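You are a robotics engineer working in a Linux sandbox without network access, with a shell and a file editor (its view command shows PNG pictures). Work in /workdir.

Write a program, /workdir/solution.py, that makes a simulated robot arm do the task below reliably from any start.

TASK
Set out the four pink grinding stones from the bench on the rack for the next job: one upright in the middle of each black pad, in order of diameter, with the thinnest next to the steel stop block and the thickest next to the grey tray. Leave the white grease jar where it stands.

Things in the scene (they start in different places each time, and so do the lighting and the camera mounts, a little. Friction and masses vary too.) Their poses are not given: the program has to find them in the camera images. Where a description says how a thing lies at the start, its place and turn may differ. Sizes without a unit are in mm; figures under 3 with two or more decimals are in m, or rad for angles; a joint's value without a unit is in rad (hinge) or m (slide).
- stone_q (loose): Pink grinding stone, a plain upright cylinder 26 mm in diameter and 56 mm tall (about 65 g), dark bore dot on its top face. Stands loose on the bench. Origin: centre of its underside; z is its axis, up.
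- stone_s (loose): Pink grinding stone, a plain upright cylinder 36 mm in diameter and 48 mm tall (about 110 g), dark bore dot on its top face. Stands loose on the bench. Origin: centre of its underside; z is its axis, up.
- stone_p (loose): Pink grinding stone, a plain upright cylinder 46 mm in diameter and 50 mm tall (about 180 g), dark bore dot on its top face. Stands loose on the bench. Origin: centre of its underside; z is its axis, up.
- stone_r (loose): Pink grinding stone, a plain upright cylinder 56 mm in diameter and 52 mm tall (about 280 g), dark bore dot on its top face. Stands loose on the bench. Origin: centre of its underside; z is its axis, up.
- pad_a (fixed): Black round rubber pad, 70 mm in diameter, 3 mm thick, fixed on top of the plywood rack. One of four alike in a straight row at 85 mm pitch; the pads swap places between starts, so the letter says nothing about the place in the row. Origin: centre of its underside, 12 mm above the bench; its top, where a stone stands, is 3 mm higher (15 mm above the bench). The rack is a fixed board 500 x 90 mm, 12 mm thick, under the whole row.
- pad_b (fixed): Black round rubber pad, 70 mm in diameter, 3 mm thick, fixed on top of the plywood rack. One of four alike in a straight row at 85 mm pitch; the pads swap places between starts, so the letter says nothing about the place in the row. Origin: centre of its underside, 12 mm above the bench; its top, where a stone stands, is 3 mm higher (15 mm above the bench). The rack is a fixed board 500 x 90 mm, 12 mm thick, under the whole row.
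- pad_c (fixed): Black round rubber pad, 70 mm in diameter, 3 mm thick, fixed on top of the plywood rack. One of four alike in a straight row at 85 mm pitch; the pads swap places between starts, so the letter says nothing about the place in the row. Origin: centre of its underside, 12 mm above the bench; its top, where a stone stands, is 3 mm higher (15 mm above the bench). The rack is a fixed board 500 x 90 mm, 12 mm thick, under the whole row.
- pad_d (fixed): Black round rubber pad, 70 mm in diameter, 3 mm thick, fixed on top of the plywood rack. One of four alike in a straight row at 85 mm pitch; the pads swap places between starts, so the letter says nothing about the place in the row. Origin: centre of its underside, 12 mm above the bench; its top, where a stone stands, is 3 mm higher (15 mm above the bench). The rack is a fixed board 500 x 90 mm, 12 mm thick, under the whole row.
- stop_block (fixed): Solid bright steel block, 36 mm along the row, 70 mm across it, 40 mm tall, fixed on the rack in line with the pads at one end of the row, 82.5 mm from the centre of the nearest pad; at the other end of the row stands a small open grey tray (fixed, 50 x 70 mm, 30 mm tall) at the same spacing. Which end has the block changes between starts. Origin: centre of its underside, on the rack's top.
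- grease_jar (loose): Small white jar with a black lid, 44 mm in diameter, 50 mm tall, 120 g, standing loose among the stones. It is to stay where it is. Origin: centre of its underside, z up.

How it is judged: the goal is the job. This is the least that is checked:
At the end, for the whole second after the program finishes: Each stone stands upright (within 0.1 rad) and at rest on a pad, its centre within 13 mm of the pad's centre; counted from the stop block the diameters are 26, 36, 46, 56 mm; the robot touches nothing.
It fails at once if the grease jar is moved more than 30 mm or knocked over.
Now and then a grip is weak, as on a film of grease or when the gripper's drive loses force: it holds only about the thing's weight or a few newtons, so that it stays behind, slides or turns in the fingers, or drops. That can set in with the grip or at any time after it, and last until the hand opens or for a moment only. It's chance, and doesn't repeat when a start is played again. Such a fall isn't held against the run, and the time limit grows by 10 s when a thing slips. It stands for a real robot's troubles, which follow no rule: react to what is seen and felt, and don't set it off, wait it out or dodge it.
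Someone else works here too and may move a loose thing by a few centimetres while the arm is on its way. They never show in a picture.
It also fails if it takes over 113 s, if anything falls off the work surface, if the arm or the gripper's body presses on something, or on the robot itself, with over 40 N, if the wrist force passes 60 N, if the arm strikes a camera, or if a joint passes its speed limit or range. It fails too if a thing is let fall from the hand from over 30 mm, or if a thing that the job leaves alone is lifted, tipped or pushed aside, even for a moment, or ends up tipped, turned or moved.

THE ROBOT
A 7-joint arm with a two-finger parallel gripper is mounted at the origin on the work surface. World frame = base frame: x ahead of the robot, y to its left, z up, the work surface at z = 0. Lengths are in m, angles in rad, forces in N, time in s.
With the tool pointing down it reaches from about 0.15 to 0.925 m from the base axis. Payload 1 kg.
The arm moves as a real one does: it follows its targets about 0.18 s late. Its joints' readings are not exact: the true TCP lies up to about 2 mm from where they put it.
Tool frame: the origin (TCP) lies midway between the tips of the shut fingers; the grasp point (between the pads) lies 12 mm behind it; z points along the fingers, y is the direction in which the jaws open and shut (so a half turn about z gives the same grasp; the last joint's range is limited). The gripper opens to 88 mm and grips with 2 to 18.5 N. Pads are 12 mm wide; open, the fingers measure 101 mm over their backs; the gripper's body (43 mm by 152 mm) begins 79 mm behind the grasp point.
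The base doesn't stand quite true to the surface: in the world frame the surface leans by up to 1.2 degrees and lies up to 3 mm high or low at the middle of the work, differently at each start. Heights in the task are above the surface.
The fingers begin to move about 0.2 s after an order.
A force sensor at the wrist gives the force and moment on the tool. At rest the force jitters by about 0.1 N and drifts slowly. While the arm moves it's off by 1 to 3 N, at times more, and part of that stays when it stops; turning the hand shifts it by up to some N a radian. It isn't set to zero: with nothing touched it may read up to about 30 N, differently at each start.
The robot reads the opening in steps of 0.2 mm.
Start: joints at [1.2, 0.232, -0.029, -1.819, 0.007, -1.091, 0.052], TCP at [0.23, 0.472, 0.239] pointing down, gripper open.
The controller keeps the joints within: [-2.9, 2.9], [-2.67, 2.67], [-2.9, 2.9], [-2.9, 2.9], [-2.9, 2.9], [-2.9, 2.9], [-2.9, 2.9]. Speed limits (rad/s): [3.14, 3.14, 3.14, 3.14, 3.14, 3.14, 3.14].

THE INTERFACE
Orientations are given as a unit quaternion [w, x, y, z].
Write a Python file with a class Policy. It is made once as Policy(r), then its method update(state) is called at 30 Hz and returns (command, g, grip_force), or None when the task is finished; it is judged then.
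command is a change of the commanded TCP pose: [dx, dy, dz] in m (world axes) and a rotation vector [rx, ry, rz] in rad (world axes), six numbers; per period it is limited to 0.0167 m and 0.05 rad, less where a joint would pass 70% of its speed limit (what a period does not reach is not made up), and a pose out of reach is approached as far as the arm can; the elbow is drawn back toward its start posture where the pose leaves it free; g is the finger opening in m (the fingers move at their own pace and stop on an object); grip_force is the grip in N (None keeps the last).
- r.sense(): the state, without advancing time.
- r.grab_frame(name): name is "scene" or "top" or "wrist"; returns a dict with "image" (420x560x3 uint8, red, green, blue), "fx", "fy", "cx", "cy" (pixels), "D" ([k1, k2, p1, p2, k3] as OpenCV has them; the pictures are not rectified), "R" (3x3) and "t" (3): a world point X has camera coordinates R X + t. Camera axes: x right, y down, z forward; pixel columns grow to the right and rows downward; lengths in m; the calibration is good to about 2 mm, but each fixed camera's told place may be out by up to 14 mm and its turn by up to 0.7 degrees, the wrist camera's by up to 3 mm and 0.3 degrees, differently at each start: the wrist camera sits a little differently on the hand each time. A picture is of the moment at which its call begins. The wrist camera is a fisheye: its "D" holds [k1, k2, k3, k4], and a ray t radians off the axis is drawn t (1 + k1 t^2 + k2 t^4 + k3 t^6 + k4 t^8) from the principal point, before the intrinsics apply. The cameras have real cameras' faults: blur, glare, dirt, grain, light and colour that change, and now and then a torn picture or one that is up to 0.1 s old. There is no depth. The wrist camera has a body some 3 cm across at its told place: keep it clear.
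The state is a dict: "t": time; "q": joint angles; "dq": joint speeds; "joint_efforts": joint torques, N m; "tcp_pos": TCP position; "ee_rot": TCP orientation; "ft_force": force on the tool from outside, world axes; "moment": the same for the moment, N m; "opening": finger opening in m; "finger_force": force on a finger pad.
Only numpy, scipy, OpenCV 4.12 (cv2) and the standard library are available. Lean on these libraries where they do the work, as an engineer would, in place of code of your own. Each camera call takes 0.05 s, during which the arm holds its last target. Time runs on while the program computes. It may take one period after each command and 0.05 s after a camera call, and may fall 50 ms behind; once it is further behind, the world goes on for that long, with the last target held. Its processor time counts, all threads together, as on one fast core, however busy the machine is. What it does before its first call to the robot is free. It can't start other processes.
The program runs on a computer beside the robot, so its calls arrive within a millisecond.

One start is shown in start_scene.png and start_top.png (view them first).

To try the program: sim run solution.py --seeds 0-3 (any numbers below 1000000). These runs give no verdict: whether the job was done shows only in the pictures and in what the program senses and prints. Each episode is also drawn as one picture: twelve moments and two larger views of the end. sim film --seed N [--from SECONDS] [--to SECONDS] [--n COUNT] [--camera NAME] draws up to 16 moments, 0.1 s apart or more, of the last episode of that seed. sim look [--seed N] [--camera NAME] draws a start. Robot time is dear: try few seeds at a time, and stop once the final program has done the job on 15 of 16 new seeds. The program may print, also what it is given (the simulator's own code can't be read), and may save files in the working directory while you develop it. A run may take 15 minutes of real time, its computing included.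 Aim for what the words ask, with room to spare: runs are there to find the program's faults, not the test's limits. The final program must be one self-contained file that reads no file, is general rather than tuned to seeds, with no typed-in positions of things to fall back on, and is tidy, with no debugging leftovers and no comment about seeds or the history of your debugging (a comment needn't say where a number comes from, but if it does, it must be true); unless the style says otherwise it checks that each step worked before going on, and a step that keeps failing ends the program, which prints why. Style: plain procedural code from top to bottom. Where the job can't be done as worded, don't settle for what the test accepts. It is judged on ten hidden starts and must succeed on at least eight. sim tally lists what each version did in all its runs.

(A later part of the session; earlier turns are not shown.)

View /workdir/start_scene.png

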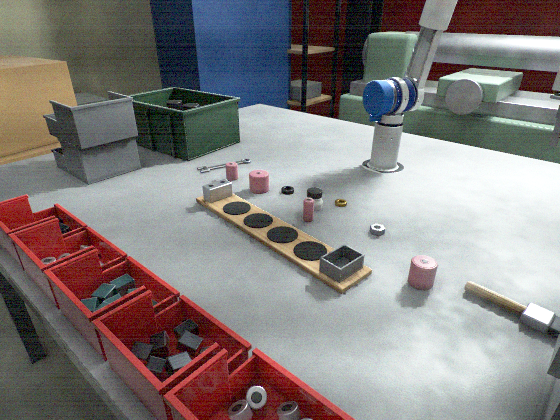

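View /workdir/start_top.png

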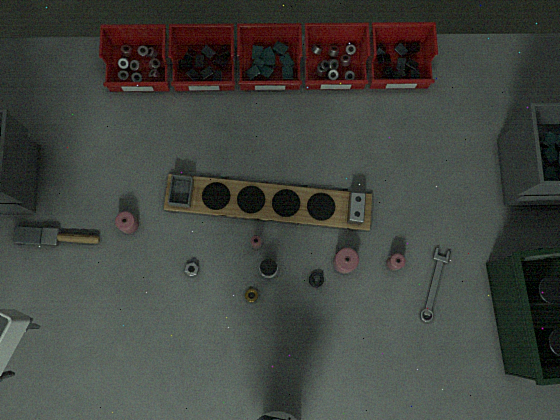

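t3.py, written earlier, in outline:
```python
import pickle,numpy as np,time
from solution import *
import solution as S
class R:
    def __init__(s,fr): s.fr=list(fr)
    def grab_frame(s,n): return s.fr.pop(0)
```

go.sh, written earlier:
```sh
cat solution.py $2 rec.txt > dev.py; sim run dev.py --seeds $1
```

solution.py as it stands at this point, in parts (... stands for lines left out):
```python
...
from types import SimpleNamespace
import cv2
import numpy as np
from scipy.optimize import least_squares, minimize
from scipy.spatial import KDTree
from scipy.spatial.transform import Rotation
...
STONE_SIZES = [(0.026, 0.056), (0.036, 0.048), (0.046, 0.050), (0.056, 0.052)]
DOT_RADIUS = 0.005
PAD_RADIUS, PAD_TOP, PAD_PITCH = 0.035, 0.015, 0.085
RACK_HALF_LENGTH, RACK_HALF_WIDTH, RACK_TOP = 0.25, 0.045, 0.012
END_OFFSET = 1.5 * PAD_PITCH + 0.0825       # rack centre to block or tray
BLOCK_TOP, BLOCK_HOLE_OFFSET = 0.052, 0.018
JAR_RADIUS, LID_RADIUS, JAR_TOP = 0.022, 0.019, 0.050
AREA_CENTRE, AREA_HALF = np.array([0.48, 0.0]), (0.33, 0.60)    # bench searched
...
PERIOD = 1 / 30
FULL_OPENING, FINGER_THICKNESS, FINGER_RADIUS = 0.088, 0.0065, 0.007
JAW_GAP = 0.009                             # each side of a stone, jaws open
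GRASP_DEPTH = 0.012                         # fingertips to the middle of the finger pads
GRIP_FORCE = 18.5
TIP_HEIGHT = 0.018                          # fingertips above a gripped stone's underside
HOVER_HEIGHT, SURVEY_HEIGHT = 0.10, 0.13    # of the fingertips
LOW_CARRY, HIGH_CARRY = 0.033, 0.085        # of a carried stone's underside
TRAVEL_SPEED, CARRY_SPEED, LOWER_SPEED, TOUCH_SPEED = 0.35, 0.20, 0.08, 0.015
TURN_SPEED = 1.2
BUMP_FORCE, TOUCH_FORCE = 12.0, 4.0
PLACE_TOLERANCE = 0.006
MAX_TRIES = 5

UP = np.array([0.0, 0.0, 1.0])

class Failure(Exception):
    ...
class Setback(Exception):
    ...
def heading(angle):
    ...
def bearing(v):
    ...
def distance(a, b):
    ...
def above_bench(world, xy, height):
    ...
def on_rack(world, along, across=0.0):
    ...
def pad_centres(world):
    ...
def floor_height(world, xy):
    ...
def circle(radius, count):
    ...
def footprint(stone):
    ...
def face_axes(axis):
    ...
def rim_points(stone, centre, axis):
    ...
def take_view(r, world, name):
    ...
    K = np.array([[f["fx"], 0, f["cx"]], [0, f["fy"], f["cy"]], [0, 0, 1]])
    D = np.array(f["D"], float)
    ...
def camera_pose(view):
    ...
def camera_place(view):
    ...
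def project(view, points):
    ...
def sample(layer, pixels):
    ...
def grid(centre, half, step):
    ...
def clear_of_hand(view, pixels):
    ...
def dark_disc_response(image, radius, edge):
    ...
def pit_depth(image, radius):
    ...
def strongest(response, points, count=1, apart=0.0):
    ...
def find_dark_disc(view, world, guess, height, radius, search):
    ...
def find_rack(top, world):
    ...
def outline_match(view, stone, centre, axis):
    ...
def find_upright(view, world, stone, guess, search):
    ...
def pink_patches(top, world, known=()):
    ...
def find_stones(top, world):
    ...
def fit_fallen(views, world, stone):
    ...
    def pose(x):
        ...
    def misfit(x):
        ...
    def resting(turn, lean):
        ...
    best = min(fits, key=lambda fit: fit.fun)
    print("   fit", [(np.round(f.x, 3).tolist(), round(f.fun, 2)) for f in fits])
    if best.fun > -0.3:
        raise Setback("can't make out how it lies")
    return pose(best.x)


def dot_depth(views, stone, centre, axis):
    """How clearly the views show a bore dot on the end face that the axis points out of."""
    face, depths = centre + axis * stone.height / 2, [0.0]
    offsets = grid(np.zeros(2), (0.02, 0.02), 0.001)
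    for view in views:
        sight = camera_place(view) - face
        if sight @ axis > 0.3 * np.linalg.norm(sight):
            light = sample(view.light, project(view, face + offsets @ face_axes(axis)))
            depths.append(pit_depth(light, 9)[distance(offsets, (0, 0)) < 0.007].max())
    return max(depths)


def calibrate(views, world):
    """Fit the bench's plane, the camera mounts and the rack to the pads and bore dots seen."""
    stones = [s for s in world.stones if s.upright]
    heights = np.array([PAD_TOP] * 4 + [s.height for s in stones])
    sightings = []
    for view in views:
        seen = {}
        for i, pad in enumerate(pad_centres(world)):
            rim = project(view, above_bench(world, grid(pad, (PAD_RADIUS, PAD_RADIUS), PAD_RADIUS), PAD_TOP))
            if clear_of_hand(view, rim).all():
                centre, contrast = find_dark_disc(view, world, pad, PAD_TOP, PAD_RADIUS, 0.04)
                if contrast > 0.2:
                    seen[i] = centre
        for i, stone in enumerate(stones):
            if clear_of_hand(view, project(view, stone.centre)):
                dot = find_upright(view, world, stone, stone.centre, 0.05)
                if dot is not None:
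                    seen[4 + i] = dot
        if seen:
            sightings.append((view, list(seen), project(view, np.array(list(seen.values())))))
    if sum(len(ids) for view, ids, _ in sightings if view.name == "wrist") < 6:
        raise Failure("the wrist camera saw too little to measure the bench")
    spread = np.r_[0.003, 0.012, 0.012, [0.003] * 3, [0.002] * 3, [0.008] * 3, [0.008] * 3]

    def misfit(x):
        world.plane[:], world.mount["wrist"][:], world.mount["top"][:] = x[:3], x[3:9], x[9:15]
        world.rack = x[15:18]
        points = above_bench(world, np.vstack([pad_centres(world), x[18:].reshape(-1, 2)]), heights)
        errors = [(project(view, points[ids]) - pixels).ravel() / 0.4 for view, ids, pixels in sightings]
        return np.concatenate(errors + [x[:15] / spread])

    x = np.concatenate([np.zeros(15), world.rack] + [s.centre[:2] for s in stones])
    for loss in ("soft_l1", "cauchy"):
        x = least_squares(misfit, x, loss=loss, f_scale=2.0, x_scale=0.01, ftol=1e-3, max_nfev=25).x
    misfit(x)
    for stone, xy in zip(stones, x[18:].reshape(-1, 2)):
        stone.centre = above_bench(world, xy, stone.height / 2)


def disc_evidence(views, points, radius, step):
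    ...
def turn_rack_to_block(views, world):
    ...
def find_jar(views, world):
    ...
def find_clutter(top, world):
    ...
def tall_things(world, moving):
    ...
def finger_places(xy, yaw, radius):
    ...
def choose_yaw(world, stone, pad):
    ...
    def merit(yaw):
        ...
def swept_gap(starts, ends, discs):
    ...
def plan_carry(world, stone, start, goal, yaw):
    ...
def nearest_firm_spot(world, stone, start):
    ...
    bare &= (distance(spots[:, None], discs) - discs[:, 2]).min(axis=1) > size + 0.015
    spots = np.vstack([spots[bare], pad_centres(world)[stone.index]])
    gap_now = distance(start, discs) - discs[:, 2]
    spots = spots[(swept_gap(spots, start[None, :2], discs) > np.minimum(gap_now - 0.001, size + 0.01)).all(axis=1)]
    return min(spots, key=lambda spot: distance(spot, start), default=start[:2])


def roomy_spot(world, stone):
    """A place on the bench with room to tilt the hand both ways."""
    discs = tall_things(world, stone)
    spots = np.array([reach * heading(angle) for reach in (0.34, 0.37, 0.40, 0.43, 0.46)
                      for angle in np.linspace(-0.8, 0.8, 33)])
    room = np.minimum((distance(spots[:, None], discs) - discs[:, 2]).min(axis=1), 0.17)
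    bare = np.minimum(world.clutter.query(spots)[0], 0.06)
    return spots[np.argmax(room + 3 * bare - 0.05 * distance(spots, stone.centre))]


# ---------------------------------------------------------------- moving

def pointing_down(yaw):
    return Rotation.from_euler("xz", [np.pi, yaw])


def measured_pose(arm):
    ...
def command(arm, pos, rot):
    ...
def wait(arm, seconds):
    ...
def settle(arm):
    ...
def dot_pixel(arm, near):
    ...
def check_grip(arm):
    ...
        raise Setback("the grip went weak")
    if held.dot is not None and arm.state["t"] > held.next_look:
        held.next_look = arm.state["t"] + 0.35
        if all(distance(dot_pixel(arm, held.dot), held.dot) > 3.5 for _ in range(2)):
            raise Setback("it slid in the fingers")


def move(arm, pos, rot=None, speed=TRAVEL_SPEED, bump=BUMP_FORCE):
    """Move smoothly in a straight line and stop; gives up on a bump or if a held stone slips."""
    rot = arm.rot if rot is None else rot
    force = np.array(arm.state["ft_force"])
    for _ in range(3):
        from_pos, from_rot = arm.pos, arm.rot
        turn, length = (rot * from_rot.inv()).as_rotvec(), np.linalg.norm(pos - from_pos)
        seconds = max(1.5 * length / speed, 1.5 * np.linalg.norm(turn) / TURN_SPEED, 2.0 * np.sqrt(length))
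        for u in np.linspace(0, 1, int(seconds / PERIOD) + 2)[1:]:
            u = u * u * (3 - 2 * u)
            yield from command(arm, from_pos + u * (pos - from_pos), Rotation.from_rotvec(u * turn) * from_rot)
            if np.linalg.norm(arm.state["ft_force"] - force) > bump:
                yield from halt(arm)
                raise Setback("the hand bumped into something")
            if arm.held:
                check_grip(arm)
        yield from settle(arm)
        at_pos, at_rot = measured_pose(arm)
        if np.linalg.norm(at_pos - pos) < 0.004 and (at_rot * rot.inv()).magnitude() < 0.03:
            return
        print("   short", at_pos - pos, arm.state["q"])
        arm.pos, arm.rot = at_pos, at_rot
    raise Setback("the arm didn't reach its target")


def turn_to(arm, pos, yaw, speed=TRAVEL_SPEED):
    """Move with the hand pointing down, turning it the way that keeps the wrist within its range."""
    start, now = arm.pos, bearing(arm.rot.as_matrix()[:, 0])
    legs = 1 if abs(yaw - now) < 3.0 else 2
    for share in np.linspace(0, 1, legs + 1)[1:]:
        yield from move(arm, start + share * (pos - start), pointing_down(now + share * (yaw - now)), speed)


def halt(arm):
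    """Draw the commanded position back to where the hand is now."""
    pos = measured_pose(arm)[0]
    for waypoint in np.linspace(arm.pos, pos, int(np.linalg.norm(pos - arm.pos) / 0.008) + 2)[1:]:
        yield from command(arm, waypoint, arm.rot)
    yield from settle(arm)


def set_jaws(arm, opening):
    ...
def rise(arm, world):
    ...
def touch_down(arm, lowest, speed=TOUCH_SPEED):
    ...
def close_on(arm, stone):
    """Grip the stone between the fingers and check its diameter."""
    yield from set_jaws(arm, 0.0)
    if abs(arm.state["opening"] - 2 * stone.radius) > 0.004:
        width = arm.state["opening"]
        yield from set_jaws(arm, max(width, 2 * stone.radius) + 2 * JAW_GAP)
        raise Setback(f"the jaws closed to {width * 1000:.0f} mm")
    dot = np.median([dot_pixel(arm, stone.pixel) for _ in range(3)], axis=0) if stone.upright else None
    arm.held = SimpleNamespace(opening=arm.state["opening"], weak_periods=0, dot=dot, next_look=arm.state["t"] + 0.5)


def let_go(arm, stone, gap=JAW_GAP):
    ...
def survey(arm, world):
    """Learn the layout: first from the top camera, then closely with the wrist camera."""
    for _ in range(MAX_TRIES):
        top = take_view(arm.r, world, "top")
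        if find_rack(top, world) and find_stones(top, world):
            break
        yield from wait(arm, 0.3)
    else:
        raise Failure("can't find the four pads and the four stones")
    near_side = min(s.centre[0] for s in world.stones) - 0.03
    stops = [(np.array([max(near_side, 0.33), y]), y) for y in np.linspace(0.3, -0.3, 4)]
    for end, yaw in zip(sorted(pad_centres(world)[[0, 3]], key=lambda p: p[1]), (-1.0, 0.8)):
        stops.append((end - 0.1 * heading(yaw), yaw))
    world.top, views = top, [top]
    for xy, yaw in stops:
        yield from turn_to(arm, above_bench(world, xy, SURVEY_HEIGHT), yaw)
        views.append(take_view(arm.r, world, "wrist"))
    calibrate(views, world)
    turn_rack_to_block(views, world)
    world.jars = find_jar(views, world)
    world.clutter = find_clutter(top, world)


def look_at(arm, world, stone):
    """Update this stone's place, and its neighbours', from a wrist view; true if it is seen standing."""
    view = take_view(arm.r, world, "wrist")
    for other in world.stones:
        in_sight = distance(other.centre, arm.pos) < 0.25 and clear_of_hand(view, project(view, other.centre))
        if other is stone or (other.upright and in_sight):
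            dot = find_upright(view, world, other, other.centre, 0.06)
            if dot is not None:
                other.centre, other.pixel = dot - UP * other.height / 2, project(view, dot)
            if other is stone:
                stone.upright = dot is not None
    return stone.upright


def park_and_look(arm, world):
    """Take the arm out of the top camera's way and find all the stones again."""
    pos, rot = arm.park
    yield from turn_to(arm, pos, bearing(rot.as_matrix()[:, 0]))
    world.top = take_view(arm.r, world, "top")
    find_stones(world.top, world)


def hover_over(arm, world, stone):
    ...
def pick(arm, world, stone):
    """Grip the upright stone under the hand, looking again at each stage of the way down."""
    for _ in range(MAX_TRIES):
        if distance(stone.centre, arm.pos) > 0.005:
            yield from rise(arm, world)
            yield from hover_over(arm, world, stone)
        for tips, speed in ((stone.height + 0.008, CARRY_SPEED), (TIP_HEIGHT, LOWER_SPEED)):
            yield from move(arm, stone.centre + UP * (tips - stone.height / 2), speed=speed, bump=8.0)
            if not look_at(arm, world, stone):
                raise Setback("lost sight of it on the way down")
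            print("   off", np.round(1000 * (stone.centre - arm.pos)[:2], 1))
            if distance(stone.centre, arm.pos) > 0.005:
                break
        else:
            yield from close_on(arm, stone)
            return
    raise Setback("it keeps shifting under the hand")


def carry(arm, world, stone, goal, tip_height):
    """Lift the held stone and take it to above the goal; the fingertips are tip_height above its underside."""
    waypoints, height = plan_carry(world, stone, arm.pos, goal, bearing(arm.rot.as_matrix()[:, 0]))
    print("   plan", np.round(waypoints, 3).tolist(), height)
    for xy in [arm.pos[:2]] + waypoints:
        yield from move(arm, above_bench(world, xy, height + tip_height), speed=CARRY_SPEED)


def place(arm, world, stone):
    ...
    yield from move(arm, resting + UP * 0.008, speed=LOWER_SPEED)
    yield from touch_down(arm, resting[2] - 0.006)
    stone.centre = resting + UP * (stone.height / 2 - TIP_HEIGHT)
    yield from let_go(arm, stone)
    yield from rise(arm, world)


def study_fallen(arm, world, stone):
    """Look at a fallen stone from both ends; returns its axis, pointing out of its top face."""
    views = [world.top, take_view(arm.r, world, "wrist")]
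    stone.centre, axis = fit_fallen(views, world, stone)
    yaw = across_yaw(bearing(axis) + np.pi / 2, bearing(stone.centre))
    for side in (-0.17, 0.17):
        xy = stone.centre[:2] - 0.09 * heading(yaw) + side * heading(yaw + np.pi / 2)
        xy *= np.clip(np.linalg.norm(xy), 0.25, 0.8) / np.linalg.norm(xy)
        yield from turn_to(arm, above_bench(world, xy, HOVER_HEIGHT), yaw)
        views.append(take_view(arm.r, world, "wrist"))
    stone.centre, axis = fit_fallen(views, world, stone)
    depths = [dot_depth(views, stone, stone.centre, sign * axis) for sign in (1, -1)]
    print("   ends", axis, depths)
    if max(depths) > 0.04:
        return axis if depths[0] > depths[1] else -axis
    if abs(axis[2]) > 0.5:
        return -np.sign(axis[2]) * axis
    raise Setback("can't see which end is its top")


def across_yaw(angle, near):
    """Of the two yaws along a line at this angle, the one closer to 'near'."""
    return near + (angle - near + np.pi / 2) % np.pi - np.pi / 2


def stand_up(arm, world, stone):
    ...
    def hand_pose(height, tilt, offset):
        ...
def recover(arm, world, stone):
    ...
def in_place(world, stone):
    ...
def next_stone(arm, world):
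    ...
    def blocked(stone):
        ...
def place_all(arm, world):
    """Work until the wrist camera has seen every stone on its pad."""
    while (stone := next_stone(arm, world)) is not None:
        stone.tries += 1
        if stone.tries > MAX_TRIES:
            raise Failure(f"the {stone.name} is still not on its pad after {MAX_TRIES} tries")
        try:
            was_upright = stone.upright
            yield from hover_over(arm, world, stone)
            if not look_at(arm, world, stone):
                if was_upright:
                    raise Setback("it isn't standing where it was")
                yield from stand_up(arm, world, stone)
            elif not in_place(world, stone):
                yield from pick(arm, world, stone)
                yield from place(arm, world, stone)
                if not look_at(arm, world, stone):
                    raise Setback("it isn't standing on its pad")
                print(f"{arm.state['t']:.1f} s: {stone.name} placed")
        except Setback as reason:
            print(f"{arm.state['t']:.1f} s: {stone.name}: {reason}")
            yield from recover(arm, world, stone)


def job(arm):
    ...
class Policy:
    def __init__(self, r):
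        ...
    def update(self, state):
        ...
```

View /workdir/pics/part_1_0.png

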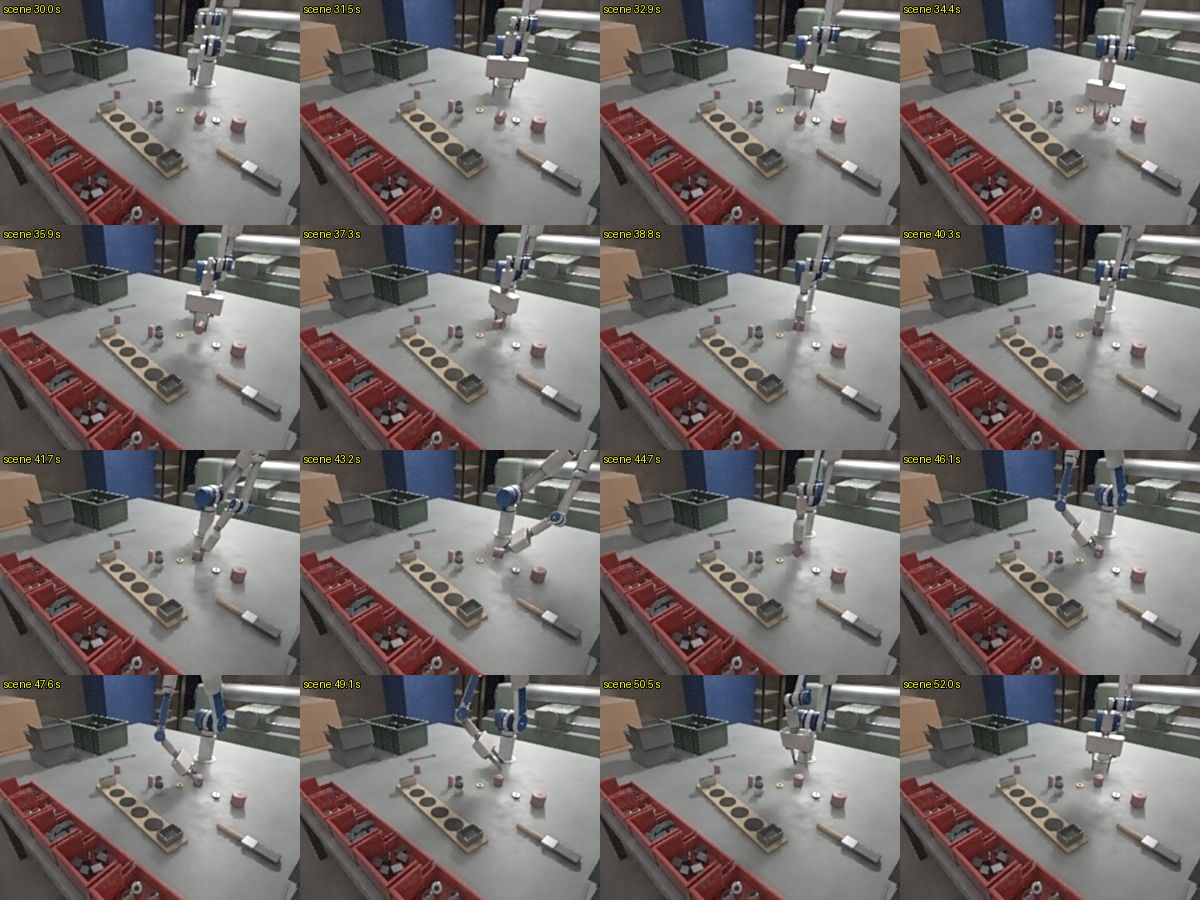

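```bash
cd /workdir; python3 - <<'E'
exec(open('ed.py').read())
rep("TURN_SPEED = 1.2","TURN_SPEED, TILT_SPEED = 1.2, 0.75           # rad/s")
rep("0.08, 0.015","0.08, 0.013")
between("def move(arm","        yield from settle(arm)\n        at_pos",'''def along_arc(start, end, share):
    """A point on the way from start to end that swings round the robot's base."""
    polar = [np.array([np.linalg.norm(p[:2]), bearing(p), p[2]]) for p in (start, end)]
    reach, angle, z = polar[0] + share * (polar[1] - polar[0])
    return np.r_[reach * heading(angle), z]


def move(arm, pos, rot=None, speed=TRAVEL_SPEED, bump=BUMP_FORCE, arc=False):
    """Move smoothly to a pose and stop; gives up on a bump or if a held stone slips."""
    rot = arm.rot if rot is None else rot
    force = np.array(arm.state["ft_force"])
    for _ in range(3):
        from_pos, from_rot = arm.pos, arm.rot
        turn, length = (rot * from_rot.inv()).as_rotvec(), np.linalg.norm(pos - from_pos)
        seconds = 1.5 * max(length / speed, np.linalg.norm(turn) / TURN_SPEED,
                            np.linalg.norm(turn[:2]) / TILT_SPEED, 1.35 * np.sqrt(length))
        for u in np.linspace(0, 1, int(seconds / PERIOD) + 2)[1:]:
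            u = u * u * (3 - 2 * u)
            point = along_arc(from_pos, pos, u) if arc else from_pos + u * (pos - from_pos)
            yield from command(arm, point, Rotation.from_rotvec(u * turn) * from_rot)
            if np.linalg.norm(arm.state["ft_force"] - force) > bump:
                yield from halt(arm)
                raise Setback("the hand bumped into something")
            if arm.held:
                check_grip(arm)
''')
between("def turn_to","def halt",'''def hand_yaw(arm):
    return bearing(arm.rot.as_matrix()[:, 1]) + np.pi / 2 - 2 * np.pi * (arm.rot.as_matrix()[0, 1] < 0 < arm.rot.as_matrix()[1, 1])


def travel(arm, pos, yaw):
    """Swing to a place with the hand pointing down, turning it the way that keeps the wrist in range."""
    start, now = arm.pos, hand_yaw(arm)
    legs = 1 if abs(yaw - now) < 3.0 else 2
    for share in np.linspace(0, 1, legs + 1)[1:]:
        yield from move(arm, along_arc(start, pos, share), pointing_down(now + share * (yaw - now)), arc=True)


''')
between("def hand_yaw","def travel",'''def yaw_of(rot):
    return bearing(rot.apply([1.0, 0.0, 0.0]))


''')
s=s.replace("turn_to(","travel(").replace("hand_yaw(arm)","yaw_of(arm.rot)").replace("bearing(arm.rot.as_matrix()[:, 0])","yaw_of(arm.rot)").replace("bearing(rot.as_matrix()[:, 0])","yaw_of(rot)")
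rep("max(near_side, 0.33)","max(near_side, 0.35)")
between("def roomy_spot","# -------",'''def roomy_spot(world, stone):
    """A place on the bench with room to tilt the hand both ways, square to the arm."""
    spots = np.array([reach * heading(angle) for reach in np.arange(0.35, 0.51, 0.03)
                      for angle in np.linspace(-0.8, 0.8, 33)])
    swing = 0.12 * heading(bearing(spots.T) + np.pi / 2).T
    room = np.minimum(swept_gap(spots - swing, spots + swing, tall_things(world, stone)).min(axis=1), 0.09)
    bare = np.minimum(world.clutter.query(spots)[0], 0.06)
    return spots[np.argmax(room + 2 * bare - 0.03 * distance(spots, stone.centre))]


''')
between("def dot_depth","def calibrate",'''def top_end(views, stone, axis):
    """The axis turned to point out of the face with the bore dot, or None if neither end is in sight."""
    offsets, ends = grid(np.zeros(2), (0.02, 0.02), 0.001), []
    for outward in (axis, -axis):
        face = stone.centre + outward * stone.height / 2
        for view in views:
            sight = camera_place(view) - face
            if sight @ outward > 0.4 * np.linalg.norm(sight):
                light = sample(view.light, project(view, face + offsets @ face_axes(axis)))
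                ends.append((pit_depth(light, 9)[distance(offsets, (0, 0)) < 0.007].max(), outward))
    print("   ends", [(round(float(d), 2), np.round(o, 2).tolist()) for d, o in ends])
    if not ends:
        return None
    depth, outward = max(ends, key=lambda end: end[0])
    return outward if depth > 0.05 else -outward


''')
between("def study_fallen","def across_yaw",'''def study_fallen(arm, world, stone):
    """Look at a fallen stone from above and from one end; returns its axis, pointing out of its top."""
    views = [world.top, take_view(arm.r, world, "wrist")]
    stone.centre, axis = fit_fallen(views, world, stone)
    for _ in range(3):
        yaw = across_yaw(bearing(axis) + np.pi / 2, bearing(stone.centre))
        ends = [stone.centre[:2] - 0.09 * heading(yaw) + side * heading(yaw + np.pi / 2) for side in (-0.19, 0.19)]
        xy = min(ends, key=lambda end: abs(np.linalg.norm(end) - 0.55))
        yield from travel(arm, above_bench(world, xy, HOVER_HEIGHT), yaw)
        views.append(take_view(arm.r, world, "wrist"))
        stone.centre, axis = fit_fallen(views, world, stone)
        outward = top_end(views, stone, axis)
        if outward is not None:
            return outward
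    raise Setback("can't see which end is its top")


''')
rep('''    dot = np.median([dot_pixel(arm, stone.pixel) for _ in range(3)], axis=0) if stone.upright else None
''','''    dot = None
    if stone.upright:
        dots = np.array([dot_pixel(arm, stone.pixel) for _ in range(3)])
        if np.ptp(dots, axis=0).max() <= 2:
            dot = dots.mean(axis=0)
''')
rep('''    yield from settle(arm)
    if held and arm.state["opening"] > held.opening - 0.005:
''','''    yield from set_jaws(arm, arm.opening)
    if held and arm.state["opening"] > 0.008:
''')
between("def look_at","def park_and_look",'''def look_at(arm, world, stone, just_seen=False):
    """Update this stone's place, and its neighbours', from a wrist view; true if it is seen standing.

    If it was just seen, its outline in the same place will do when the dot is hidden.
    """
    view = take_view(arm.r, world, "wrist")
    dot = find_upright(view, world, stone, stone.centre, 0.06)
    if dot is not None:
        stone.centre = dot - UP * stone.height / 2
    stone.upright = dot is not None or (just_seen and outline_match(view, stone, stone.centre, UP) > 0.4)
    stone.pixel = project(view, stone.centre + UP * stone.height / 2)
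    for other in world.stones:
        in_sight = distance(other.centre, arm.pos) < 0.25 and clear_of_hand(view, project(view, other.centre))
        if other is not stone and other.upright and in_sight:
            dot = find_upright(view, world, other, other.centre, 0.06)
            if dot is not None:
                other.centre = dot - UP * other.height / 2
    return stone.upright


''')
rep('''            if not look_at(arm, world, stone):
                raise Setback("lost sight''','''            if not look_at(arm, world, stone, just_seen=True):
                raise Setback("lost sight''')
save()
E
cat > topple.txt <<'E'


_place_all = place_all
_done = []
def place_all(arm, world):
    global next_stone, choose_yaw
    if _done: return
    _done.append(1)
    k = int(abs(world.stones[0].centre[1]) * 1000 / 7) % 3
    stone = world.stones[(0, 3, 0)[k]]
    old = choose_yaw
    sg = 1 if world.stones[1].centre[1] > 0 else -1
    choose_yaw = lambda w, s, p: bearing(s.centre) + sg * 1.45
    yield from hover_over(arm, world, stone); look_at(arm, world, stone)
    yield from pick(arm, world, stone)
    choose_yaw = old
    arm.held = None
    yield from move(arm, arm.pos + UP * 0.03)
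    yield from move(arm, arm.pos, arm.rot * Rotation.from_euler('y', -0.95 if stone.index else -0.7))
    yield from move(arm, arm.pos - UP * 0.012)
    yield from set_jaws(arm, 0.088)
    yield from wait(arm, 0.5)
    yield from move(arm, arm.pos + UP * 0.08)
    print(arm.state['t'], 'toppled', stone.name)
    yield from park_and_look(arm, world)
    print([(s.upright, s.centre.round(3)) for s in world.stones])
    next_stone = lambda a, w: None if in_place(w, stone) else stone
    yield from _place_all(arm, world)
E
sh go.sh 4-7 topple.txt | grep -v "off \["
```

```text
seed 4: ran (72.68 s, 1.76 s of it while the program computed)
  peaks (forces smoothed over 0.04 s; joint_speed as a share of its limit): {'wrist_N': 13.57, 'joint_speed': 0.67}
  printed:
    22.375 toppled 26 mm stone
    [(False, array([ 0.51 , -0.348,  0.03 ])), (True, array([0.428, 0.302, 0.024])), (True, array([ 0.52 , -0.129,  0.024])), (True, array([0.466, 0.225, 0.026]))]
       fit [([0.51, -0.354, 0.015, 0.754, -0.083], np.float64(-0.81)), ([0.51, -0.354, 0.017, 0.746, -0.029], np.float64(-0.8)), ([0.508, -0.35, 0.028, 3.665, 0.681], np.float64(-0.63))]
       fit [([0.511, -0.354, 0.014, 0.773, -0.013], np.float64(-0.79)), ([0.511, -0.354, 0.017, 0.789, 0.15], np.float64(-0.75)), ([0.508, -0.35, 0.028, 3.652, 0.721], np.float64(-0.58))]
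       ends [(-0.06, [-0.72, -0.7, 0.01])]
       plan [[0.338, -0.232]] 0.033
       touch 0.0065 7.7
       touch 0.0095 4.8
       plan [[0.426, 0.139], [0.633, -0.028]] 0.033
       touch 0.0086 5.8
    67.6 s: 26 mm stone placed
    done; stones off their pads' centres by [  0.9 329.7 303.2 209. ] mm
    d/run_1799220803528.pkl plane [-0.0001 -0.0196 -0.0021] wrist [ 0.0006  0.0006 -0.0054 -0.0006 -0.001  -0.0007] jars [[0.477, -0.015, 0.05]]
seed 5: ran (92.49 s, 2.69 s of it while the program computed)
  peaks (forces smoothed over 0.04 s; joint_speed as a share of its limit): {'wrist_N': 46.54, 'joint_speed': 0.44}
  printed:
    21.875 toppled 26 mm stone
    [(False, array([ 0.499, -0.354,  0.021])), (True, array([0.538, 0.213, 0.025])), (True, array([0.471, 0.002, 0.023])), (True, array([ 0.425, -0.137,  0.022]))]
       fit [([0.5, -0.36, 0.006, 0.747, 0.001], np.float64(-0.82)), ([0.5, -0.36, 0.006, 0.752, 0.007], np.float64(-0.82)), ([0.497, -0.357, 0.02, 3.584, 0.725], np.float64(-0.64))]
       fit [([0.5, -0.36, 0.007, 0.74, -0.024], np.float64(-0.78)), ([0.5, -0.36, 0.006, 0.743, -0.007], np.float64(-0.78)), ([0.5, -0.36, 0.007, 3.883, 0.004], np.float64(-0.78))]
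       ends [(0.14, [-0.74, -0.67, 0.02])]
       plan [[0.366, -0.341]] 0.033
       touch 0.007 6.6
       touch 0.0069 5.1
    53.8 s: 26 mm stone: it isn't standing where it was
       fit [([0.368, -0.341, 0.006, -0.062, -0.007], np.float64(-0.29)), ([0.369, -0.343, 0.007, 2.954, 0.021], np.float64(-0.29)), ([0.365, -0.341, 0.031, 1.868, 1.079], np.float64(-0.56))]
    64.2 s: 26 mm stone: the hand bumped into something
       fit [([0.368, -0.341, 0.006, -0.059, 0.004], np.float64(-0.29)), ([0.369, -0.343, 0.008, 2.919, 0.026], np.float64(-0.29)), ([0.365, -0.341, 0.033, 1.881, 1.08], np.float64(-0.56))]
    75.0 s: 26 mm stone: the hand bumped into something
       fit [([0.368, -0.341, 0.006, -0.026, -0.002], np.float64(-0.29)), ([0.369, -0.343, 0.007, 2.944, 0.04], np.float64(-0.29)), ([0.365, -0.34, 0.031, 1.903, 1.069], np.float64(-0.56))]
    85.8 s: 26 mm stone: the hand bumped into something
    stopped: the 26 mm stone is still not on its pad after 5 tries
    d/run_1799220818938.pkl plane [-0.0022 -0.0091  0.0184] wrist [ 0.0019  0.0003  0.0001 -0.0001 -0.0026 -0.    ] jars [[0.459, 0.177, 0.051]]
seed 6: ran (71.46 s, 1.72 s of it while the program computed)
  peaks (forces smoothed over 0.04 s; joint_speed as a share of its limit): {'wrist_N': 16.59, 'joint_speed': 0.68}
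  printed:
    21.3917 toppled 26 mm stone
    [(False, array([ 0.571, -0.367,  0.03 ])), (True, array([0.42 , 0.14 , 0.029])), (True, array([0.43 , 0.244, 0.03 ])), (True, array([0.55 , 0.039, 0.028]))]
       fit [([0.571, -0.371, 0.018, 0.827, 0.058], np.float64(-0.81)), ([0.572, -0.371, 0.017, 0.806, -0.013], np.float64(-0.81)), ([0.569, -0.368, 0.032, 3.617, 0.764], np.float64(-0.62))]
       fit [([0.572, -0.372, 0.015, 0.801, -0.025], np.float64(-0.74)), ([0.572, -0.372, 0.016, 0.793, -0.072], np.float64(-0.73)), ([0.576, -0.372, 0.03, 4.196, 0.904], np.float64(-0.44))]
       ends [(0.0, [-0.7, -0.72, 0.02])]
       plan [[0.502, -0.314], [0.342, -0.165]] 0.033
       touch 0.0062 12.9
       touch 0.0057 5.2
       plan [[0.634, 0.01], [0.685, 0.095]] 0.033
       touch 0.0089 4.3
    66.6 s: 26 mm stone placed
    done; stones off their pads' centres by [  0.7 290.7 403.7 233.4] mm
    d/run_1799220802905.pkl plane [ 0.0031 -0.0211  0.0037] wrist [-0.     -0.0014 -0.0041  0.0006 -0.0003 -0.0012] jars [[0.477, -0.159, 0.053]]
seed 7: ran (69.7 s, 1.7 s of it while the program computed)
  peaks (forces smoothed over 0.04 s; joint_speed as a share of its limit): {'wrist_N': 8.63, 'joint_speed': 0.6}
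  printed:
    23.4417 toppled 56 mm stone
    [(True, array([0.502, 0.308, 0.034])), (True, array([ 0.492, -0.413,  0.017])), (True, array([0.417, 0.092, 0.027])), (False, array([ 0.479, -0.218,  0.027]))]
       fit [([0.477, -0.22, 0.025, 1.311, 0.0], np.float64(-0.74)), ([0.476, -0.219, 0.028, 2.89, -0.139], np.float64(-0.66)), ([0.478, -0.22, 0.027, -0.043, 1.415], np.float64(-0.5))]
       fit [([0.477, -0.22, 0.025, 1.316, -0.001], np.float64(-0.7)), ([0.476, -0.219, 0.029, 2.883, -0.147], np.float64(-0.61)), ([0.476, -0.22, 0.027, -0.125, 1.721], np.float64(-0.54))]
       ends [(0.26, [-0.25, -0.97, 0.0])]
       plan [[0.423, -0.204]] 0.033
       touch 0.0053 10.0
       touch 0.0064 5.3
       plan [[0.647, 0.186]] 0.033
       touch 0.0085 5.2
    65.0 s: 56 mm stone placed
    done; stones off their pads' centres by [392.9 451.2 220.9   1.6] mm
    d/run_1799220801693.pkl plane [ 0.0005 -0.0024  0.0174] wrist [ 0.0001  0.0014 -0.0048 -0.0016 -0.0003 -0.0004] jars [[0.48, 0.156, 0.053]]
seed 4 drawn, picture: /workdir/pics/film_22_4.png
seed 5 drawn, picture: /workdir/pics/film_22_5.png
seed 6 drawn, picture: /workdir/pics/film_22_6.png
seed 7 drawn, picture: /workdir/pics/film_22_7.png
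4 run
```

```bash
cd /workdir; python3 - <<'E'
import pickle,numpy as np,cv2
np.set_printoptions(precision=3,suppress=True,linewidth=200)
log,fr,w=pickle.load(open('d/run_1799220818938.pkl','rb'))
for s in log:
    if 46<s['t']<51 and int(s['t']*30)%4==0 or 63.5<s['t']<64.3: print(round(s['t'],2),s['tcp_pos'],s['cmd'][2].round(4),s['ft_force'].round(1),round(s['opening'],4),round(s['finger_force'],1))
ims=[cv2.imdecode(f['image'],1)[130:290,200:360,::-1] for f in fr if f['name']=='wrist' and 50<f['time']<62][::3]
cv2.imwrite('m.png',np.hstack([cv2.resize(i,None,fx=3,fy=3,interpolation=cv2.INTER_CUBIC) for i in ims]))
E
sim film --seed 5 --from 44 --to 54 --n 16 --camera wrist
```

View /workdir/m.png

View /workdir/pics/film_22_5.png

```text
46.02 [ 0.371 -0.336  0.031] 0.0309 [ 1.1 -6.6 -1.7] 0.0254 18.5
46.16 [ 0.37  -0.336  0.031] 0.0307 [ 1.  -6.9 -1.8] 0.0254 18.5
46.29 [ 0.37  -0.336  0.031] 0.0304 [ 0.9 -7.1 -1.6] 0.0254 18.5
46.42 [ 0.369 -0.337  0.03 ] 0.0301 [ 1.3 -6.3 -1.4] 0.0254 18.5
46.56 [ 0.369 -0.337  0.03 ] 0.0298 [ 1.3 -6.  -1.1] 0.0254 18.5
46.69 [ 0.368 -0.338  0.03 ] 0.0295 [ 1.1 -6.4 -1.6] 0.0254 18.5
46.83 [ 0.368 -0.338  0.031] 0.0291 [ 1.9 -6.  -1.8] 0.0254 18.5
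46.96 [ 0.367 -0.338  0.03 ] 0.0288 [ 1.3 -6.1 -2.1] 0.0254 18.5
47.09 [ 0.366 -0.338  0.029] 0.0285 [ 1.6 -6.  -2. ] 0.0254 18.5
47.23 [ 0.366 -0.339  0.029] 0.0282 [ 1.1 -5.5 -2.8] 0.0254 18.5
47.36 [ 0.366 -0.339  0.029] 0.028 [ 1.7 -5.  -2.8] 0.0254 18.5
47.49 [ 0.365 -0.34   0.028] 0.0277 [ 2.  -5.  -1.3] 0.0254 18.5
47.62 [ 0.365 -0.34   0.028] 0.0275 [ 1.8 -5.5 -2.6] 0.0254 18.5
47.76 [ 0.365 -0.34   0.028] 0.0273 [ 2.3 -5.4 -2.7] 0.0254 18.5
47.89 [ 0.365 -0.341  0.028] 0.0272 [ 2.4 -4.9 -2.8] 0.0254 18.5
48.02 [ 0.364 -0.341  0.028] 0.0271 [ 2.4 -5.1 -2.8] 0.0254 18.5
48.16 [ 0.364 -0.342  0.027] 0.027 [ 2.2 -5.  -2.9] 0.0254 18.5
48.29 [ 0.364 -0.343  0.027] 0.027 [ 2.3 -4.9 -2.7] 0.0254 18.5
48.42 [ 0.363 -0.344  0.027] 0.027 [ 1.6 -5.3 -3.3] 0.0254 18.5
48.56 [ 0.363 -0.344  0.028] 0.027 [ 2.1 -5.2 -2.7] 0.0254 18.5
48.69 [ 0.364 -0.344  0.027] 0.0252 [ 2.4 -5.  -2.8] 0.0254 18.5
48.83 [ 0.365 -0.344  0.026] 0.0201 [ 2.1 -5.4 -2.4] 0.0254 18.5
48.96 [ 0.364 -0.344  0.023] 0.0201 [ 2.  -5.6 -3. ] 0.0254 18.5
49.09 [ 0.364 -0.343  0.021] 0.0201 [ 2.3 -4.7 -2.9] 0.0254 18.5
49.23 [ 0.364 -0.344  0.02 ] 0.0184 [ 2.5 -5.  -3. ] 0.0254 18.5
49.36 [ 0.364 -0.343  0.019] 0.0167 [ 2.2 -5.  -2.8] 0.0254 18.5
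49.49 [ 0.364 -0.343  0.018] 0.0149 [ 2.2 -4.9 -2.7] 0.0254 18.5
49.62 [ 0.364 -0.343  0.016] 0.0132 [ 2.  -4.8 -3. ] 0.0254 18.5
49.76 [ 0.364 -0.343  0.014] 0.0115 [ 1.8 -5.  -2.5] 0.0254 18.5
49.89 [ 0.363 -0.344  0.013] 0.0097 [ 2.3 -4.2  1.3] 0.0254 18.5
50.02 [ 0.363 -0.345  0.013] 0.013 [ 2.8 -3.6  5.7] 0.0254 18.5
50.16 [ 0.363 -0.345  0.013] 0.013 [ 2.3 -4.2  2.3] 0.0254 18.5
50.29 [ 0.363 -0.345  0.013] 0.013 [ 2.4 -5.6  1.4] 0.0254 18.5
50.42 [ 0.363 -0.345  0.013] 0.013 [ 2.3 -6.   1.1] 0.0254 18.5
50.56 [ 0.363 -0.343  0.012] 0.013 [ 2.2 -4.9 -2.4] 0.0405 0.0
50.69 [ 0.364 -0.344  0.012] 0.013 [ 1.9 -5.  -2.4] 0.0437 0.0
50.83 [ 0.364 -0.344  0.013] 0.0137 [ 2.4 -5.2 -2.3] 0.044 0.0
50.96 [ 0.363 -0.344  0.013] 0.028 [ 2.4 -5.1 -2.3] 0.044 0.0
63.52 [ 0.361 -0.45   0.092] 0.0896 [ 4.3 -5.4 -0.5] 0.044 0.0
63.55 [ 0.359 -0.461  0.091] 0.0895 [ 4.1 -6.9 -0.8] 0.044 0.0
63.58 [ 0.357 -0.472  0.091] 0.0894 [ 2.2 -7.2 -2.3] 0.044 0.0
63.62 [ 0.355 -0.482  0.091] 0.0893 [ 3.5 -7.6 -1.8] 0.044 0.0
63.65 [ 0.353 -0.485  0.091] 0.0895 [-2.3 34.2 31.3] 0.0425 19.9
63.68 [ 0.353 -0.489  0.091] 0.0898 [-3.2 28.9 26.4] 0.0329 19.1
63.72 [ 0.353 -0.495  0.091] 0.0901 [ 1.  29.7 26.9] 0.0215 19.3
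63.75 [ 0.354 -0.5    0.091] 0.0903 [ 2.6 28.5 25.3] 0.0116 19.3
63.78 [ 0.354 -0.502  0.091] 0.0906 [ 2.6 29.6 27. ] 0.0057 19.3
63.82 [ 0.354 -0.503  0.091] 0.0909 [-0.6 30.5 27.6] 0.0047 19.3
63.85 [ 0.353 -0.502  0.091] 0.0911 [-2.  30.4 27.6] 0.0072 19.2
63.88 [ 0.353 -0.499  0.091] 0.0911 [-3.9 30.1 27.5] 0.0128 19.1
63.92 [ 0.351 -0.495  0.091] 0.0911 [-7.9 28.4 27.8] 0.0207 18.7
63.95 [ 0.35  -0.49   0.091] 0.0911 [-11.7  28.   28.6] 0.0306 17.8
63.98 [ 0.349 -0.487  0.091] 0.0911 [-10.1  16.6  18.9] 0.037 12.2
64.02 [ 0.349 -0.486  0.091] 0.0911 [-7.5  9.  11. ] 0.0405 8.2
64.05 [ 0.349 -0.485  0.091] 0.0911 [-6.9  4.   7.3] 0.0422 5.8
64.08 [ 0.349 -0.485  0.091] 0.0911 [-5.   1.3  3.8] 0.043 4.2
64.12 [ 0.349 -0.484  0.091] 0.0911 [-3.  -0.8  1.1] 0.0435 2.9
64.15 [ 0.349 -0.484  0.09 ] 0.0911 [-2.4 -1.6  1.6] 0.0437 2.7
64.18 [ 0.35  -0.484  0.09 ] 0.0911 [-2.2 -1.5  1.6] 0.0437 2.6
64.22 [ 0.35  -0.484  0.09 ] 0.0911 [-1.8 -1.4  1.4] 0.044 2.6
64.25 [ 0.35  -0.484  0.09 ] 0.0911 [-1.5 -1.6  1.1] 0.044 2.5
64.28 [ 0.35  -0.484  0.09 ] 0.0911 [-1.6 -2.1  0.9] 0.044 2.2
picture: /workdir/pics/part_2_5.png
```

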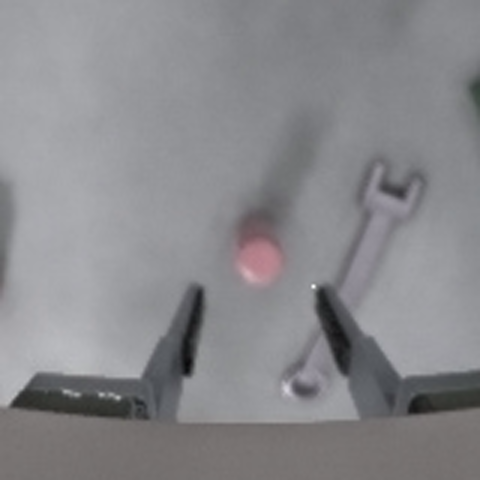

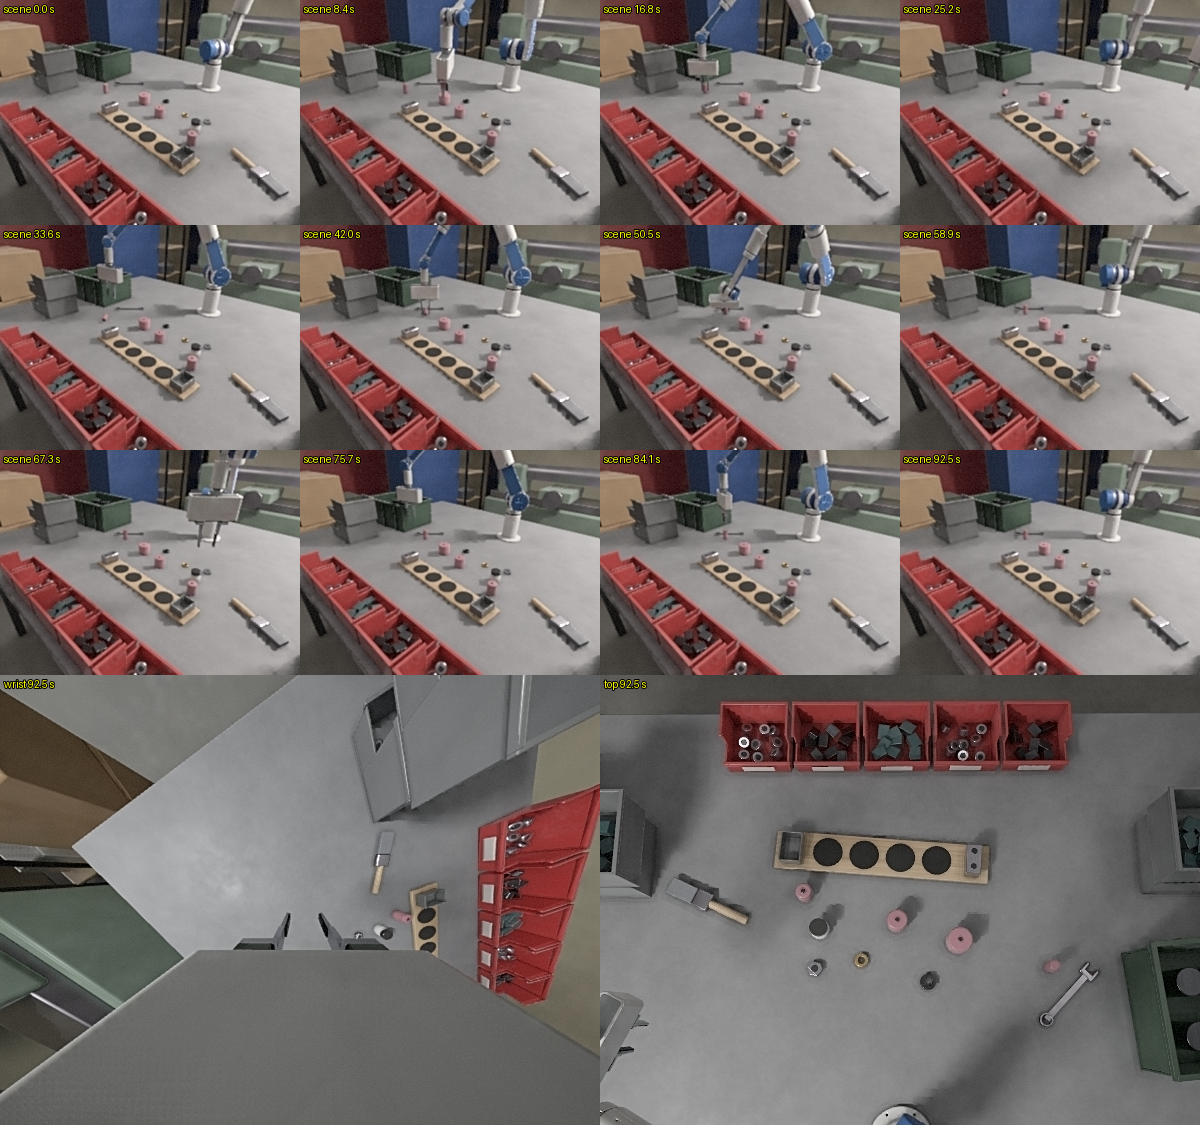

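```bash
cd /workdir; python3 - <<'E'
import pickle,numpy as np,cv2
from t3 import *
rows=[]
for n,c,a,k in (('1799220803528',[0.511,-0.354,0.014],0.773,0),('1799220818938',[0.5,-0.36,0.007],.743,0),('1799220802905',[0.572,-0.372,0.015],.8,0),('1799220801693',[0.477,-0.22,0.025],1.316,3),('1799220589942',[0.358,0.144,0.019],-.105,1)):
  log,fr,w=pickle.load(open(f'd/run_{n}.pkl','rb'))
  for f in fr: f['image']=cv2.imdecode(f['image'],1)
  i=[j for j,f in enumerate(fr) if f['name']=='top' and f['time']>5][0]+6
  v=take_view(R(fr[i:]),w,'wrist'); st=w.stones[k]; c=np.array(c); ax=np.r_[heading(a),0]
  if (camera_place(v)-c)@ax<0: ax=-ax
  u,vv=project(v,c).astype(int); crop=cv2.resize(fr[i]['image'][vv-20:vv+20,u-20:u+20,::-1],(324,324),interpolation=cv2.INTER_CUBIC)
  off=grid(np.zeros(2),(.02,.02),.001); L=sample(v.light,project(v,c+ax*st.height/2+off@face_axes(ax)))
  g=cv2.cvtColor(cv2.resize(np.clip((L-L[20,20])*300+80,0,255).astype(np.uint8),(324,324)),cv2.COLOR_GRAY2BGR)
  print([ [round(float(pit_depth(L,r)[distance(off,(0,0))<d].max()),2) for r in (5,6,7,9)] for d in (.003,.007)])
  rows.append(np.vstack([crop,g]))
cv2.imwrite('m.png',np.hstack(rows))
E
```

View /workdir/m.png

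```text
[[-0.12, -0.13, -0.14, -0.15], [-0.05, -0.05, -0.06, -0.06]]
[[-0.01, -0.02, -0.02, -0.02], [-0.01, -0.01, -0.01, -0.02]]
[[-0.0, -0.01, -0.01, -0.01], [-0.0, -0.0, -0.0, -0.0]]
[[-0.01, -0.01, -0.01, -0.01], [-0.0, -0.0, -0.01, -0.01]]
[[-0.02, -0.02, -0.03, -0.04], [-0.02, -0.02, -0.03, -0.03]]
```

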